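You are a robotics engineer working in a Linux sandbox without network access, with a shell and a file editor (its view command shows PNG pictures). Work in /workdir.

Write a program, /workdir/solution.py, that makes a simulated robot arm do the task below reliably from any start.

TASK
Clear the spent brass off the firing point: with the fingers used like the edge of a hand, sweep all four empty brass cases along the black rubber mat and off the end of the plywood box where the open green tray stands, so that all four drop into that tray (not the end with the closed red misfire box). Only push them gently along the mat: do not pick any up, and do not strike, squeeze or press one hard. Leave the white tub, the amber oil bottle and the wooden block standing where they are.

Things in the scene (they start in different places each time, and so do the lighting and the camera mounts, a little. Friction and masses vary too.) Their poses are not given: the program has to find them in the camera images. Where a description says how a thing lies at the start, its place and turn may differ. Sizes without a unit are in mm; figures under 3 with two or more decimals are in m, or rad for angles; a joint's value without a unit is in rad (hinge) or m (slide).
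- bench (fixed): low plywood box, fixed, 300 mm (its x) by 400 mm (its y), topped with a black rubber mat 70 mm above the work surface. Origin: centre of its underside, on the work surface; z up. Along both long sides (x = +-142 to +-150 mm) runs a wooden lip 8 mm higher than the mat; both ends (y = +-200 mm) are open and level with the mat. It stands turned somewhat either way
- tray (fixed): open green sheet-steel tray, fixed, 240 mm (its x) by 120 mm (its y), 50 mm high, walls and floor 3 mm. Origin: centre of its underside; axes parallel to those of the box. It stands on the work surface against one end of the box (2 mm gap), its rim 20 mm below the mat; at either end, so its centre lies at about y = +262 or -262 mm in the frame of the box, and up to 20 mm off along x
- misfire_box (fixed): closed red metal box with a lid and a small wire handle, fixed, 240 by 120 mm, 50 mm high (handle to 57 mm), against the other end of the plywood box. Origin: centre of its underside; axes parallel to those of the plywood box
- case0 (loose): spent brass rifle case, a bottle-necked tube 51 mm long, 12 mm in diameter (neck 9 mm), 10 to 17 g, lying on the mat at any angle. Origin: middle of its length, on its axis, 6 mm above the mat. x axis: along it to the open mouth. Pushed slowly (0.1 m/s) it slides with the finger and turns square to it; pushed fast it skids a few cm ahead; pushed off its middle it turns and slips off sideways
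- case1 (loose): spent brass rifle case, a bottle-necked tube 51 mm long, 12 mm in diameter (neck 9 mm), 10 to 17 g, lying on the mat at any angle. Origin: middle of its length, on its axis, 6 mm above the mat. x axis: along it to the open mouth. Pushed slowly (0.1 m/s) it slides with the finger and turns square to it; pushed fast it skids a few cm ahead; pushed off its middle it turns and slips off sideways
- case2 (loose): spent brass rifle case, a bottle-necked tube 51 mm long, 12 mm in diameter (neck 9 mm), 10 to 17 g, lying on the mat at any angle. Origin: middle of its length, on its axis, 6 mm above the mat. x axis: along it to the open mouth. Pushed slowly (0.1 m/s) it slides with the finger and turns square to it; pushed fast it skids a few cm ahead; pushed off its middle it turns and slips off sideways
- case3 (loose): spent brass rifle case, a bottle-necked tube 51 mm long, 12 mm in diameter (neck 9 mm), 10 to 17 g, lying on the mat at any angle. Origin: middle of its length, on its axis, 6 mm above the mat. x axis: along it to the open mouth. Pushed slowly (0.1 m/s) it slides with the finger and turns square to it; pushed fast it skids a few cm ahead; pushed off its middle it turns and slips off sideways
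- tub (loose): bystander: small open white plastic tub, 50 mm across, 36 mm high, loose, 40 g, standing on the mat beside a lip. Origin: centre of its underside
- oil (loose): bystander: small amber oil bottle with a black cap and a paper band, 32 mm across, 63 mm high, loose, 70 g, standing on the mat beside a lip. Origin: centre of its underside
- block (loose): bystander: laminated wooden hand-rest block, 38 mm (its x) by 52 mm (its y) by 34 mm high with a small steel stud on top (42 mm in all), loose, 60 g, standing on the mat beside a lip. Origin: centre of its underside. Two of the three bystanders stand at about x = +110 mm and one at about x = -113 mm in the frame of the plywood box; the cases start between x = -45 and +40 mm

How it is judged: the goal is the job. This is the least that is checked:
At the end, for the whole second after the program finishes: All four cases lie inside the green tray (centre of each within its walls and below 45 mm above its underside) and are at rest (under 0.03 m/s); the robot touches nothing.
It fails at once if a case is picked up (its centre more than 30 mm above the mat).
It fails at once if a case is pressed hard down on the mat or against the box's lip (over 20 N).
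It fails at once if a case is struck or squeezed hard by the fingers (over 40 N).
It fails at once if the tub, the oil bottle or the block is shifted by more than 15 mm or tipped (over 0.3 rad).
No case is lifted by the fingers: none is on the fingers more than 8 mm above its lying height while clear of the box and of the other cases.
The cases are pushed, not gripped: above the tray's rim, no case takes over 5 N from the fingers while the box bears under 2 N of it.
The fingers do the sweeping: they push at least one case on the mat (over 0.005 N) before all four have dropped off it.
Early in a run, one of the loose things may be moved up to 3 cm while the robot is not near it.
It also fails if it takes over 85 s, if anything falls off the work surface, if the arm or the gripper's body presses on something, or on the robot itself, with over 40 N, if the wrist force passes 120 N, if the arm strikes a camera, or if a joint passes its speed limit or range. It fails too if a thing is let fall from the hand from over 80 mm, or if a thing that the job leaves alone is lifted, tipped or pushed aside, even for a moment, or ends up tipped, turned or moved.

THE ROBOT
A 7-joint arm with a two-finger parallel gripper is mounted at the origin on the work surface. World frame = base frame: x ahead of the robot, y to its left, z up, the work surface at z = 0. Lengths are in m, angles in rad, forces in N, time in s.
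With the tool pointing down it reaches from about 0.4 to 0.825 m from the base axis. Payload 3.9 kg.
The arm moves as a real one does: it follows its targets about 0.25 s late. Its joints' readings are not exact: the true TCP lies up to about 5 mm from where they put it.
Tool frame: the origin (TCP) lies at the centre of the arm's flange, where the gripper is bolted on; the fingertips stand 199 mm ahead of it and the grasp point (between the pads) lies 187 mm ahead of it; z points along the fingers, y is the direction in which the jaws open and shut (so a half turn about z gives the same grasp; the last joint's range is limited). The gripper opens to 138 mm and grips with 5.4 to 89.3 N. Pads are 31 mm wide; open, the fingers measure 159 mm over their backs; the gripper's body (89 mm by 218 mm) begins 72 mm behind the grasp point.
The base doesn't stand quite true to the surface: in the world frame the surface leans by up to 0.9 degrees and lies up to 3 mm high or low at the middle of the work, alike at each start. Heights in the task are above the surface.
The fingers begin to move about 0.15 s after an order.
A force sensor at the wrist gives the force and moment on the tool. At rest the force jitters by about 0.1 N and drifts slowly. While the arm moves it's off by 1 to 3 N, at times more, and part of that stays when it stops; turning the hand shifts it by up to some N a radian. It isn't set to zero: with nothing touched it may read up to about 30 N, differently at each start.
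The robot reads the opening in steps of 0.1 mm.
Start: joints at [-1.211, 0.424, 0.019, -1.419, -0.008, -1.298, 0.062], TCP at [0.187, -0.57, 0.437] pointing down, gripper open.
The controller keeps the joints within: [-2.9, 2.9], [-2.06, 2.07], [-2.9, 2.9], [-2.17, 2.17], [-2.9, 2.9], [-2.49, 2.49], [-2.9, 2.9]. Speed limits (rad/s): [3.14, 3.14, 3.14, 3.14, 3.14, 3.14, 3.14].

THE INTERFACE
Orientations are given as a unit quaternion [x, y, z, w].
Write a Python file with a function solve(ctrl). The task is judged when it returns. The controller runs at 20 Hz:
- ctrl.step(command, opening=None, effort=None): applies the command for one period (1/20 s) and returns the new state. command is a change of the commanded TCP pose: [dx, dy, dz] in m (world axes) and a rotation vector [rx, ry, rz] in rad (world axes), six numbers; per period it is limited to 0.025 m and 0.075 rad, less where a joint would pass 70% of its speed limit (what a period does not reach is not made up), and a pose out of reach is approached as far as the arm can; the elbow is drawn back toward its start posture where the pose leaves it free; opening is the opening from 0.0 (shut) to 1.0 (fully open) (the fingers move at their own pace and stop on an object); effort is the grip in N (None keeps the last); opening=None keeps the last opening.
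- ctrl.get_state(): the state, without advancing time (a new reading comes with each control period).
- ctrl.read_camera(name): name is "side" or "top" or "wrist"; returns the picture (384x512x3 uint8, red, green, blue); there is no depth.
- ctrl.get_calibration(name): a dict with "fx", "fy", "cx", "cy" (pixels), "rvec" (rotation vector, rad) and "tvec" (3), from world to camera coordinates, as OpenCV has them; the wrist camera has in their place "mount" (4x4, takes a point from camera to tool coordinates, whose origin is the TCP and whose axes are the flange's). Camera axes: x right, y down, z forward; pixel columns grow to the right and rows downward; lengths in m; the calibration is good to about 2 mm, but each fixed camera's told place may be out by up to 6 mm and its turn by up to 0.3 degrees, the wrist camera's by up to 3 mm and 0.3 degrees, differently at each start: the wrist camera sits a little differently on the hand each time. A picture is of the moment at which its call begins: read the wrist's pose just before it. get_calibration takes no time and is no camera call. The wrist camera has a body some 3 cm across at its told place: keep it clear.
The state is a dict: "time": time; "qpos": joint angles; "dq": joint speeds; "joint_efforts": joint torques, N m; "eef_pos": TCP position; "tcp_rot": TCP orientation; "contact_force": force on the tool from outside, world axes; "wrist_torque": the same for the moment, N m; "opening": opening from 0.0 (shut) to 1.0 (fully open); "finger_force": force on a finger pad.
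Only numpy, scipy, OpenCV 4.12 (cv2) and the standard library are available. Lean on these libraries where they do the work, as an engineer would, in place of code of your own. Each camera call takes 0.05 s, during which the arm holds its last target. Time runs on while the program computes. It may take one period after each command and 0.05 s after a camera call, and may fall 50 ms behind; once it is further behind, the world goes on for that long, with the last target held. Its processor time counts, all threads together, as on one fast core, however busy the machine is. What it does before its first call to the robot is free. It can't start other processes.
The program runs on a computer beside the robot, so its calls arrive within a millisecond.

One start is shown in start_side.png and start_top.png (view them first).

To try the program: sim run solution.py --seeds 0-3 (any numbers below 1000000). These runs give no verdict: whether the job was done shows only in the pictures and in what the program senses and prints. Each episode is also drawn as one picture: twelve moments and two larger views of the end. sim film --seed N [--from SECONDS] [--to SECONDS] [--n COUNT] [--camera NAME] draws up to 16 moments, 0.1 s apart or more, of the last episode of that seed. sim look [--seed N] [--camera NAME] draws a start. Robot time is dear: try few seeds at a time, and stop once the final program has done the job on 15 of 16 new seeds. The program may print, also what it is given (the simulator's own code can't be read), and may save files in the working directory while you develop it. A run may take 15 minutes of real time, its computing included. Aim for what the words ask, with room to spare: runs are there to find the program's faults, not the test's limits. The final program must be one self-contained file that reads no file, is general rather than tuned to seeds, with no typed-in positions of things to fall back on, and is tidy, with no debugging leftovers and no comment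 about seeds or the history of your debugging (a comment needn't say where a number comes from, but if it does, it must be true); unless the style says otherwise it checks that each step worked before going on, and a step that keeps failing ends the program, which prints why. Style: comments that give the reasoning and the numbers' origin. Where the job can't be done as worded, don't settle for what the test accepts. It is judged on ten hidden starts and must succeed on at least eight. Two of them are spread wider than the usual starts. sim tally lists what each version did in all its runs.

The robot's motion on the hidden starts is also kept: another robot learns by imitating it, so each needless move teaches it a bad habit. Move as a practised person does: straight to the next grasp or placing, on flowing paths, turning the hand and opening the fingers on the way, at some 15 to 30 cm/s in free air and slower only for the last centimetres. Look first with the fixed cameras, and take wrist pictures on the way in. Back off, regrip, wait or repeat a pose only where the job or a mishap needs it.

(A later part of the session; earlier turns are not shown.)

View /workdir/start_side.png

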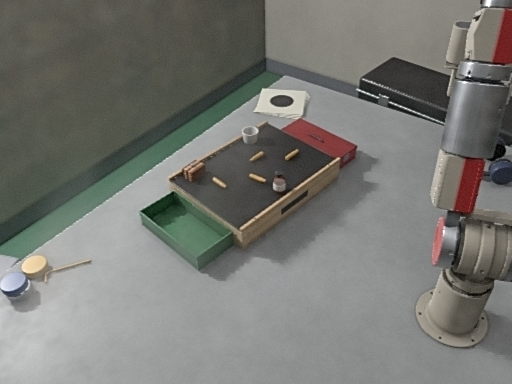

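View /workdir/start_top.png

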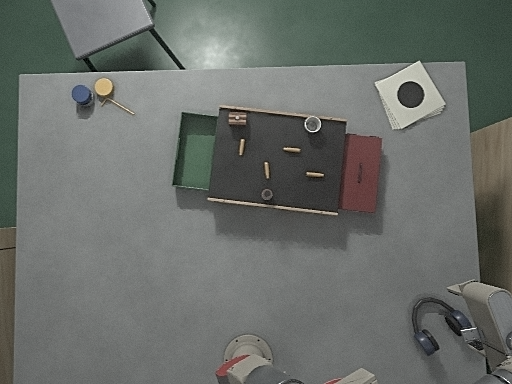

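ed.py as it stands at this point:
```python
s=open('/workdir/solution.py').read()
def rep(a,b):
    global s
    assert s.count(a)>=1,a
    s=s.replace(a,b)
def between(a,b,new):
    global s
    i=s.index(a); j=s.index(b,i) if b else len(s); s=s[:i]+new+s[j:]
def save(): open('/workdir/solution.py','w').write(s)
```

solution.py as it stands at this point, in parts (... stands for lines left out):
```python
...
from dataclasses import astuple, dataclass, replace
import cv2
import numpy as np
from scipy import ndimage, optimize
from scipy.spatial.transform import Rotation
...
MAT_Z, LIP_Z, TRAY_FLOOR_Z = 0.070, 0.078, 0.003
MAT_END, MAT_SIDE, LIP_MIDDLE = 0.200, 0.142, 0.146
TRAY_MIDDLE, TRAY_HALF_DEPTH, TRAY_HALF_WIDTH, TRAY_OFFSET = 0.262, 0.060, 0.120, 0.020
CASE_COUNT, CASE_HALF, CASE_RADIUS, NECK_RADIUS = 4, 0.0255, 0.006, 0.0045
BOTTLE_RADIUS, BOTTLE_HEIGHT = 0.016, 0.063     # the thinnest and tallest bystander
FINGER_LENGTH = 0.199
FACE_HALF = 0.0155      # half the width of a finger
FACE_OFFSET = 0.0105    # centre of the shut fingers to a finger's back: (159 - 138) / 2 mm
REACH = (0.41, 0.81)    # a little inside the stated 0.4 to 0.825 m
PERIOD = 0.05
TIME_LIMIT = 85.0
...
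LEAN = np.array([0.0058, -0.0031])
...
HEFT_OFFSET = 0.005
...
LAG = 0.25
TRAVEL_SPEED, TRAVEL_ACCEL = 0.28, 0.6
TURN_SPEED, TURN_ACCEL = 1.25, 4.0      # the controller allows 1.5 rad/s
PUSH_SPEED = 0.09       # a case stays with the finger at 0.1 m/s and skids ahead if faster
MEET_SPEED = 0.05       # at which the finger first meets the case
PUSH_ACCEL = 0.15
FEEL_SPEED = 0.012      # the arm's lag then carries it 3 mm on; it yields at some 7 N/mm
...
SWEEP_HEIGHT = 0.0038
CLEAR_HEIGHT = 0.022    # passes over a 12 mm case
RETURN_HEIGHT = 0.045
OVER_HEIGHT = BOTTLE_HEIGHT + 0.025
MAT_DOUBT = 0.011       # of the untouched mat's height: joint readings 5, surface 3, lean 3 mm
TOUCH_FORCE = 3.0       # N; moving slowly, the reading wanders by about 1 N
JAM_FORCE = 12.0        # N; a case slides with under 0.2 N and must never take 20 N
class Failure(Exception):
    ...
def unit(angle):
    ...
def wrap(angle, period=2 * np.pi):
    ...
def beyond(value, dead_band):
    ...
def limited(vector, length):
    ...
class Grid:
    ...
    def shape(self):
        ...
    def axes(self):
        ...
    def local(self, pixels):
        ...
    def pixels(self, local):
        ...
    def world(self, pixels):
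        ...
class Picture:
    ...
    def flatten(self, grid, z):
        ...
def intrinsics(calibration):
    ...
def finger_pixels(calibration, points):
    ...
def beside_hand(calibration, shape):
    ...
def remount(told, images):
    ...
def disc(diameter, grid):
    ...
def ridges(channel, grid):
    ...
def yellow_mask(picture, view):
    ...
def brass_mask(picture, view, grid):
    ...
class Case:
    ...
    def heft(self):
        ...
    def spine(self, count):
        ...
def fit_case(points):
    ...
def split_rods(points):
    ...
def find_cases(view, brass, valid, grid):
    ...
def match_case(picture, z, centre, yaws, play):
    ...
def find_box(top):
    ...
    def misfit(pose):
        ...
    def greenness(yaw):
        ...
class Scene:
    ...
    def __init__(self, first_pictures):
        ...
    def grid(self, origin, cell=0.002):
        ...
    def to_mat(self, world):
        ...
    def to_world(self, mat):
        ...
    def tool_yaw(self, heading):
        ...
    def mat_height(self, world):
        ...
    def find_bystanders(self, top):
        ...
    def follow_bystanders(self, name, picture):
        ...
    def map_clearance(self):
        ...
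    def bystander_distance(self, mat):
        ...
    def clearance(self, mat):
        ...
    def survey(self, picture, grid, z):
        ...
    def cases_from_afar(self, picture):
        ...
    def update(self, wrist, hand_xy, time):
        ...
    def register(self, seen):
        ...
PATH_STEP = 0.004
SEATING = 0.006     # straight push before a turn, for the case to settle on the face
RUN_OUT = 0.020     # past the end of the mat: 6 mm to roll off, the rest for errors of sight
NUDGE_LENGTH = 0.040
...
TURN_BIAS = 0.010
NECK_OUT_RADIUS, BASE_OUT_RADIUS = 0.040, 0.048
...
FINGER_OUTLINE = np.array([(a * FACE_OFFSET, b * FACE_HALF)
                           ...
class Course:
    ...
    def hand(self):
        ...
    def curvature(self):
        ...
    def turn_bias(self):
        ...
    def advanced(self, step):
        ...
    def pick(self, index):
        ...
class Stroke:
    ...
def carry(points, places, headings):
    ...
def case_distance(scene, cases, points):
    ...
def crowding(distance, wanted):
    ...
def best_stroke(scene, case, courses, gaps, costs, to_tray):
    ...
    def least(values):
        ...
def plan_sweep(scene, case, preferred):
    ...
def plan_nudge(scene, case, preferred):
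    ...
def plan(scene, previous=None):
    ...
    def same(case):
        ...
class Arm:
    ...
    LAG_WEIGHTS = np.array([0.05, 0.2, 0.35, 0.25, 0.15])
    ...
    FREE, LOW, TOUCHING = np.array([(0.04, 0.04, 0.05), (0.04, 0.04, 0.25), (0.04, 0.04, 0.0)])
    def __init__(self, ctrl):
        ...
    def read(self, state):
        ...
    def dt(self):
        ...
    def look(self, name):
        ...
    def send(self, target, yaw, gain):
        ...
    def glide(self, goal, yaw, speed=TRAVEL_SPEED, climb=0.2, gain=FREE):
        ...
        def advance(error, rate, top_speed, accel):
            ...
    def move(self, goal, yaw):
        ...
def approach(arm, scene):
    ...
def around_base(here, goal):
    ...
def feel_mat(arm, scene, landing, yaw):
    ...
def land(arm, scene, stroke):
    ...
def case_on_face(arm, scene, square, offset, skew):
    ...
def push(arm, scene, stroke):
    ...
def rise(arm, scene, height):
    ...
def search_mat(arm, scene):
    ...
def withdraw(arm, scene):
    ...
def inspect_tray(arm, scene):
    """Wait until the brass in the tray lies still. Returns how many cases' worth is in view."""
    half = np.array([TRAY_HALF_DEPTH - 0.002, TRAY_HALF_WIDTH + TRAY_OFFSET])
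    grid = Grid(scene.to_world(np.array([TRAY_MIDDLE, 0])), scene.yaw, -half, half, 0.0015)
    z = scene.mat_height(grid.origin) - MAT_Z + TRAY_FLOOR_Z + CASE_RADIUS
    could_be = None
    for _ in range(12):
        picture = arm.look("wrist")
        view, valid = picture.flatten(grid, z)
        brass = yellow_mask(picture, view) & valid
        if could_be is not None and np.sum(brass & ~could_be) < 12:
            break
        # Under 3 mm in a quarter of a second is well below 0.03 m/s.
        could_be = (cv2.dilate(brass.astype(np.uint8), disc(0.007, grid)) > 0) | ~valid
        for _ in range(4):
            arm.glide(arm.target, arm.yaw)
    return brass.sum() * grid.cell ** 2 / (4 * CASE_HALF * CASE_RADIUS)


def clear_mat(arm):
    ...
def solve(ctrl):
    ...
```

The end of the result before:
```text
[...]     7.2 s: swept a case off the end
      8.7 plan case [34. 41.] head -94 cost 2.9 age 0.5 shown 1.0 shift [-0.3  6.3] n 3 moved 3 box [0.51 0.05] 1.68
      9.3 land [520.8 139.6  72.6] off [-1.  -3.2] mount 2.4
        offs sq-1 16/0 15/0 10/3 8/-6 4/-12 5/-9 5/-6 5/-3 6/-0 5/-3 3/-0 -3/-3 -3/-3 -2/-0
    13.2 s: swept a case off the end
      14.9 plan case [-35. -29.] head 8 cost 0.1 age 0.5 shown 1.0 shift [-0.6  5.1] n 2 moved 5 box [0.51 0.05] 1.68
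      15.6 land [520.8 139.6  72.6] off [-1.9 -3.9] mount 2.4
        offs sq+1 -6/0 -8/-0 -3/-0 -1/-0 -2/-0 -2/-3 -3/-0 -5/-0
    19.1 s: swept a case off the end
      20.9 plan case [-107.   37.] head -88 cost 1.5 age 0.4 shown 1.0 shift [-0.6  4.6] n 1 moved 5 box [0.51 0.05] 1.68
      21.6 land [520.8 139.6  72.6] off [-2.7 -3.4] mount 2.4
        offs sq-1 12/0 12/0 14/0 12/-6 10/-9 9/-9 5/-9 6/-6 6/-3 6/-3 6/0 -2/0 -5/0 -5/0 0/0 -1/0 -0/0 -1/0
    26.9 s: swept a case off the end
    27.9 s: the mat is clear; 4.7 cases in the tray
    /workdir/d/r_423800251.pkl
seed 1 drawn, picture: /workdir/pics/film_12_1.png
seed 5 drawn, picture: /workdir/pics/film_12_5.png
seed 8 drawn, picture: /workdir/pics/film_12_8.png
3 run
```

```bash
cd /workdir; python3 - <<'E'
from ed import *
rep("    return brass.sum() * grid.cell ** 2 / (4 * CASE_HALF * CASE_RADIUS)","    # The blur of colour adds about 1 mm all round a case.\n    return brass.sum() * grid.cell ** 2 / (4 * (CASE_HALF + 0.001) * (CASE_RADIUS + 0.001))")
save()
E
cat > ends.py <<'E'
import sys,glob,cv2,numpy as np,os
T=[]
for s in sys.argv[1:]:
    f=max(glob.glob('pics/film_*_%s.png'%s),key=os.path.getmtime); im=cv2.resize(cv2.imread(f)[675:],None,fx=.75,fy=.75); cv2.putText(im,s,(100,25),0,.8,(0,0,255),2); T.append(im)
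if len(T)%2: T.append(T[0]*0)
cv2.imwrite('e.png',np.vstack([np.hstack(T[i:i+2]) for i in range(0,len(T),2)]))
E
sim run dev.py --seeds 16,28,29,37,49,35; python3 ends.py 16 28 29 37 49 35
```

View /workdir/e.png

```text
seed 16: ran (33.74 s, 0.09 s of it while the program computed)
  peaks (forces smoothed over 0.04 s; joint_speed as a share of its limit): {'wrist_N': 8.95, 'joint_speed': 0.38}
  printed:
    found 4 cases and 3 bystanders
      2.4 plan case [104. -25.] head 59 cost 0.7 age 0.4 shown 1.0 shift [ 5.9 11.9] n 4 moved 12 box [ 0.54 -0.1 ] -1.63
      4.0 land [ 482.3 -183.4   73.4] off [-1.7  2.3] mount 4.4
        offs sq+1 -16/0 -12/0 -11/0 -8/6 -10/3 -8/0 -2/3 -1/0 -3/0
    6.5 s: swept a case off the end
      7.7 plan case [45. 18.] head 24 cost 0.4 age 0.4 shown 1.0 shift [ 4.1 10.4] n 3 moved 11 box [ 0.54 -0.11] -1.63
      8.4 land [ 482.3 -183.4   73.4] off [-1.7 -2.9] mount 3.7
        offs sq-1 -5/3 -11/3 -12/-0 -4/3 -6/-0 -4/-0 1/-0 -3/-0
    11.2 s: swept a case off the end
      13.3 plan case [-130.   24.] head 5 cost 0.1 age 0.5 shown 1.0 shift [ 3.8 10.3] n 2 moved 11 box [ 0.54 -0.11] -1.63
      13.9 land [ 482.3 -183.4   73.4] off [-1.6 -2.1] mount 3.7
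        offs sq-1 -3/0 -3/3 -4/-0 -0/-0 0/-0 3/-0 -3/-0 -1/-0 -3/-0 -3/-0 -1/-0 -3/-0
    18.4 s: swept a case off the end
      20.5 plan case [-42. -37.] head 41 cost 7.5 age 0.6 shown 1.0 shift [ 4.  10.1] n 1 moved 10 box [ 0.54 -0.11] -1.63
      21.1 land [ 482.3 -183.4   73.4] off [-2.4 -1.2] mount 3.7
        offs 
    22.1 s: nudged a case into the open
      24.2 plan case [ -6. -11.] head -51 cost 0.9 age 1.4 shown 1.0 shift [ 4.  10.1] n 1 moved 40 box [ 0.54 -0.11] -1.63
      24.9 land [ 482.3 -183.4   73.4] off [-0.8 -0.6] mount 3.7
        offs sq+1 10/0
    25.5 s: the fingers met resistance
      26.9 plan case [  3. -25.] head -41 cost 0.9 age 0.6 shown 1.0 shift [ 4.  10.1] n 1 moved 39 box [ 0.54 -0.11] -1.63
      27.4 land [ 482.3 -183.4   73.4] off [-1.2 -4.2] mount 3.7
        offs sq+1 11/-9 11/-9 11/-3 10/0 8/0 8/0 5/0 -1/0 -3/0 -2/0 -5/0
    31.1 s: swept a case off the end
    32.0 s: the mat is clear; 3.8 cases in the tray
    /workdir/d/r_503299683.pkl
seed 28: ran (33.56 s, 0.16 s of it while the program computed)
  peaks (forces smoothed over 0.04 s; joint_speed as a share of its limit): {'wrist_N': 6.96, 'joint_speed': 0.48}
  printed:
    found 4 cases and 3 bystanders
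      2.8 plan case [103. -39.] head 64 cost 0.8 age 0.4 shown 1.0 shift [0. 0.] n 4 moved 3 box [ 0.64 -0.05] -1.75
      4.5 land [ 571.5 -113.    73.7] off [-3.1  2.2] mount -0.3
        offs sq-1 -14/0 -12/0 -6/0 -2/3 -6/3 -9/3 -4/0 -0/0 -2/3
    7.2 s: swept a case off the end
      8.7 plan case [35. 28.] head -77 cost 1.4 age 0.8 shown 1.0 shift [3.1 1.6] n 3 moved 5 box [ 0.65 -0.05] -1.75
      9.4 land [ 571.5 -113.    73.7] off [ 0.9 -0.5] mount -0.3
        offs 
    9.7 s: the fingers met resistance
      11.0 plan case [37. 29.] head -78 cost 1.4 age 0.6 shown 1.0 shift [ 3.3 -0.5] n 3 moved 4 box [ 0.65 -0.05] -1.75
      11.6 land [ 571.5 -113.    73.7] off [-0.4  1. ] mount -0.3
        offs sq+1 10/-6 12/0 12/0 10/-3 8/-3 8/-3 7/0 5/0 6/0 2/0 0/0 1/0 -0/0
    15.4 s: swept a case off the end
      17.1 plan case [-28. -36.] head 111 cost 4.9 age 0.3 shown 1.0 shift [ 2.9 -1. ] n 2 moved 2 box [ 0.65 -0.05] -1.75
      17.9 land [ 571.5 -113.    73.7] off [0.5 0.5] mount -0.3
        offs sq-1 -16/3 -16/0 -12/0 -11/3 -8/3 -9/0 -14/6 -18/12 -11/12 -7/12 -7/6 -6/-3 -7/-3 -6/-3 0/3 1/0 -0/0 1/0 1/0
    22.9 s: swept a case off the end
      24.9 plan case [-119.   34.] head -71 cost 1.2 age 0.1 shown 1.0 shift [ 3.3 -0.7] n 1 moved 4 box [ 0.65 -0.05] -1.75
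      25.6 land [ 571.5 -113.    73.7] off [ 0.6 -3.8] mount -0.3
        offs sq+1 10/3 10/3 10/0 11/-3 11/0 9/0 10/0 8/0 8/0 4/0 -0/0 -2/0 -4/0 -2/0 -4/0 -1/0 -3/0
    30.9 s: swept a case off the end
    31.9 s: the mat is clear; 3.9 cases in the tray
    /workdir/d/r_503502468.pkl
seed 29: ran (27.6 s)
  peaks (forces smoothed over 0.04 s; joint_speed as a share of its limit): {'wrist_N': 8.6, 'joint_speed': 0.41}
  printed:
    found 4 cases and 3 bystanders
      2.6 plan case [117. -21.] head 103 cost 2.8 age 0.2 shown 1.0 shift [3.8 7.1] n 4 moved 7 box [ 0.63 -0.07] -1.66
      4.2 land [ 563.6 -175.    73.9] off [0.9 4.8] mount 4.4
        offs sq+1 -15/15 -14/3 -11/3 -13/6 -14/6 -14/12 -12/18 -6/27 -2/30 -0/27 -3/24 -0/33 7/48 14/48
    7.4 s: the case slipped off the finger
    a bystander has been moved
      9.3 plan case [60. 26.] head 20 cost 0.3 age 0.5 shown 1.0 shift [-1.3  6.5] n 6 moved 7 box [ 0.63 -0.07] -1.66
      9.8 land [ 563.6 -175.    73.9] off [-3.3 -4.2] mount 3.7
        offs sq-1 -2/-0 -5/-0 -9/-3 -5/6 -8/3 -3/-0 3/-0 -2/-0
    12.5 s: swept a case off the end
      14.2 plan case [-40. -36.] head -7 cost 0.2 age 0.5 shown 1.0 shift [1.8 7. ] n 5 moved 8 box [ 0.63 -0.07] -1.66
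      14.8 land [ 563.6 -175.    73.9] off [-1.4 -1.2] mount 3.7
        offs sq-1 14/3 10/3 12/0 9/0 -2/0 -1/0 -1/0 -1/0 -1/0
    18.4 s: swept a case off the end
      20.4 plan case [-124.   39.] head 5 cost 1.8 age 0.4 shown 1.0 shift [1.5 7. ] n 3 moved 8 box [ 0.63 -0.07] -1.66
      21.0 land [ 563.6 -175.    73.9] off [ 1.1 -0.4] mount 3.7
        offs sq+1 -11/18 -10/21 -8/3 -2/0 -1/0 -1/0 -2/0 -1/0 -0/0 -5/0 -4/0 -2/0
    25.6 s: swept a case off the end
    stopped: the fingers cannot get behind any case without touching something
    /workdir/d/r_516450603.pkl
seed 37: ran (29.44 s, 0.44 s of it while the program computed)
  peaks (forces smoothed over 0.04 s; joint_speed as a share of its limit): {'wrist_N': 11.09, 'joint_speed': 0.39}
  printed:
    found 4 cases and 3 bystanders
      2.8 plan case [106. -42.] head 93 cost 1.6 age 0.4 shown 1.0 shift [0. 0.] n 4 moved 6 box [0.48 0.07] -1.49
      4.5 land [410.2 -28.2  72.4] off [-1.2 -0.3] mount 2.4
        offs sq-1 -10/9 -9/6 -9/0 -8/0 -7/3 -8/0 -7/3 -7/-0 -8/0 -7/0 1/0 -1/3
    7.8 s: swept a case off the end
      9.1 plan case [58. 32.] head 22 cost 2.3 age 0.4 shown 1.0 shift [-2.   4.8] n 3 moved 5 box [0.48 0.08] -1.49
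      9.8 land [410.2 -28.2  72.4] off [-1.8  0. ] mount 1.7
        offs sq+1 -6/18 -8/12 -8/6 -8/6 -8/3 -7/-0 -7/-0 2/-0 6/-0
    13.0 s: swept a case off the end
      14.7 plan case [-36. -28.] head 5 cost 0.3 age 0.5 shown 1.0 shift [-1.9  5.4] n 2 moved 5 box [0.48 0.08] -1.49
      15.3 land [410.2 -28.2  72.4] off [ 0.4 -1.6] mount 1.7
        offs sq-1 5/-9 6/-6 4/-0 3/-0 -0/-3 -2/-3 -2/-0 -2/0 -3/-3
    18.9 s: swept a case off the end
      20.9 plan case [-113.   13.] head 54 cost 1.4 age 0.4 shown 1.0 shift [-2.3  4.7] n 1 moved 6 box [0.48 0.08] -1.49
      21.6 land [410.2 -28.2  72.4] off [ 1.7 -2.1] mount 1.7
        offs sq-1 -6/9 -9/9 -9/-0 -6/6 -6/3 -6/-0 -8/-0 -8/-0 -9/-3 1/-0 2/-0 2/-0 1/0 1/-0 1/0 0/-0
    26.8 s: swept a case off the end
    27.7 s: the mat is clear; 3.8 cases in the tray
    /workdir/d/r_495197037.pkl
seed 49: ran (31.3 s, 0.05 s of it while the program computed)
  peaks (forces smoothed over 0.04 s; joint_speed as a share of its limit): {'wrist_N': 9.96, 'joint_speed': 0.47}
  printed:
    found 4 cases and 3 bystanders
      2.8 plan case [107. -25.] head 8 cost 0.1 age 0.4 shown 1.0 shift [3.  8.2] n 4 moved 7 box [ 0.62 -0.07] -1.52
      4.8 land [ 606.7 -138.2   73.9] off [-4.9 -0.1] mount 0.4
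        offs sq-1 -0/0 -2/0 -0/0 -0/0
    6.7 s: swept a case off the end
      8.2 plan case [30. 18.] head -14 cost 0.1 age 0.4 shown 1.0 shift [1.1 7.8] n 3 moved 8 box [ 0.62 -0.07] -1.52
      8.9 land [ 606.7 -138.2   73.9] off [-0.7  1.6] mount 0.4
        offs sq-1 8/0 9/0 9/0 -0/-0 -0/-0 -0/-0 -0/-0
    11.8 s: swept a case off the end
      13.2 plan case [-19. -34.] head 23 cost 0.2 age 0.2 shown 1.0 shift [0.5 7. ] n 2 moved 6 box [ 0.62 -0.07] -1.52
      13.9 land [ 606.7 -138.2   73.9] off [-1.9 -1.7] mount 0.4
        offs sq-1 -3/0 -9/0 -9/-3 -1/0 -0/0 -1/-0 -0/0 -3/0 -6/0
    17.4 s: swept a case off the end
      19.4 plan case [-134.   27.] head -114 cost 2.3 age 0.3 shown 0.7 shift [0.5 7. ] n 1 moved 7 box [ 0.62 -0.07] -1.52
      20.1 land [ 606.7 -138.2   73.9] off [-1.2 -3.6] mount 0.4
        offs 
    20.4 s: the fingers met resistance
      21.8 plan case [-134.   29.] head -106 cost 2.4 age 0.6 shown 1.0 shift [0.1 6.2] n 1 moved 6 box [ 0.62 -0.07] -1.52
      22.4 land [ 606.7 -138.2   73.9] off [-0.8 -0.1] mount 0.4
        offs sq+1 10/-6 10/0 10/0 11/0 14/-3 10/0 9/0 9/0 7/0 8/0 8/0 7/-3 7/0 5/0 -0/0 -4/0 -4/0 -2/0 -1/0 -3/0 -3/0 -2/0
    28.7 s: swept a case off the end
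    29.6 s: the mat is clear; 3.5 cases in the tray
    /workdir/d/r_559812804.pkl
seed 35: ran (29.12 s, 0.07 s of it while the program computed)
  peaks (forces smoothed over 0.04 s; joint_speed as a share of its limit): {'wrist_N': 5.89, 'joint_speed': 0.32}
  printed:
    found 4 cases and 3 bystanders
      3.6 plan case [140. -20.] head 18 cost 0.2 age 0.4 shown 1.0 shift [-0.5  1.6] n 4 moved 3 box [0.56 0.08] 1.75
      5.5 land [565.3 193.4  72.6] off [-3.9  1.7] mount 3.1
        offs sq-1 -4/0 -2/0 -3/0
    7.0 s: swept a case off the end
      8.6 plan case [39. 36.] head 28 cost 0.5 age 0.5 shown 1.0 shift [1.  1.4] n 3 moved 6 box [0.57 0.08] 1.75
      9.2 land [565.3 193.4  72.6] off [-1.1 -2. ] mount 2.4
        offs sq+1 -7/0 -8/0 -8/0 -8/3 -7/3 -6/-3 1/3 4/-3 2/3
    12.2 s: swept a case off the end
      13.9 plan case [-37. -29.] head -55 cost 2.4 age 0.5 shown 1.0 shift [0.4 2.9] n 2 moved 3 box [0.56 0.08] 1.75
      14.6 land [565.3 193.4  72.6] off [ 0.7 -3.3] mount 2.4
        offs sq+1 6/-18 11/-12 10/-3 10/0 9/0 7/-3 7/-3 7/0 7/-3 8/-3 -0/3 -3/0 -3/0 -3/-3 -4/0
    19.2 s: swept a case off the end
      21.1 plan case [-142.   35.] head 10 cost 0.3 age 0.2 shown 1.0 shift [0.2 2.8] n 1 moved 3 box [0.56 0.08] 1.75
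      21.8 land [565.3 193.4  72.6] off [ 0.2 -0.2] mount 2.4
        offs sq+1 -13/0 -13/0 -11/0 -7/0 -1/-0 -0/-3 -0/-0 -0/-3 -1/-3 -4/-0 1/-3 1/-3 -0/-3
    26.5 s: swept a case off the end
    27.4 s: the mat is clear; 3.6 cases in the tray
    /workdir/d/r_546263152.pkl
seed 16 drawn, picture: /workdir/pics/film_18_16.png
seed 28 drawn, picture: /workdir/pics/film_18_28.png
seed 29 drawn, picture: /workdir/pics/film_18_29.png
seed 35 drawn, picture: /workdir/pics/film_18_35.png
seed 37 drawn, picture: /workdir/pics/film_18_37.png
seed 49 drawn, picture: /workdir/pics/film_18_49.png
6 run
```

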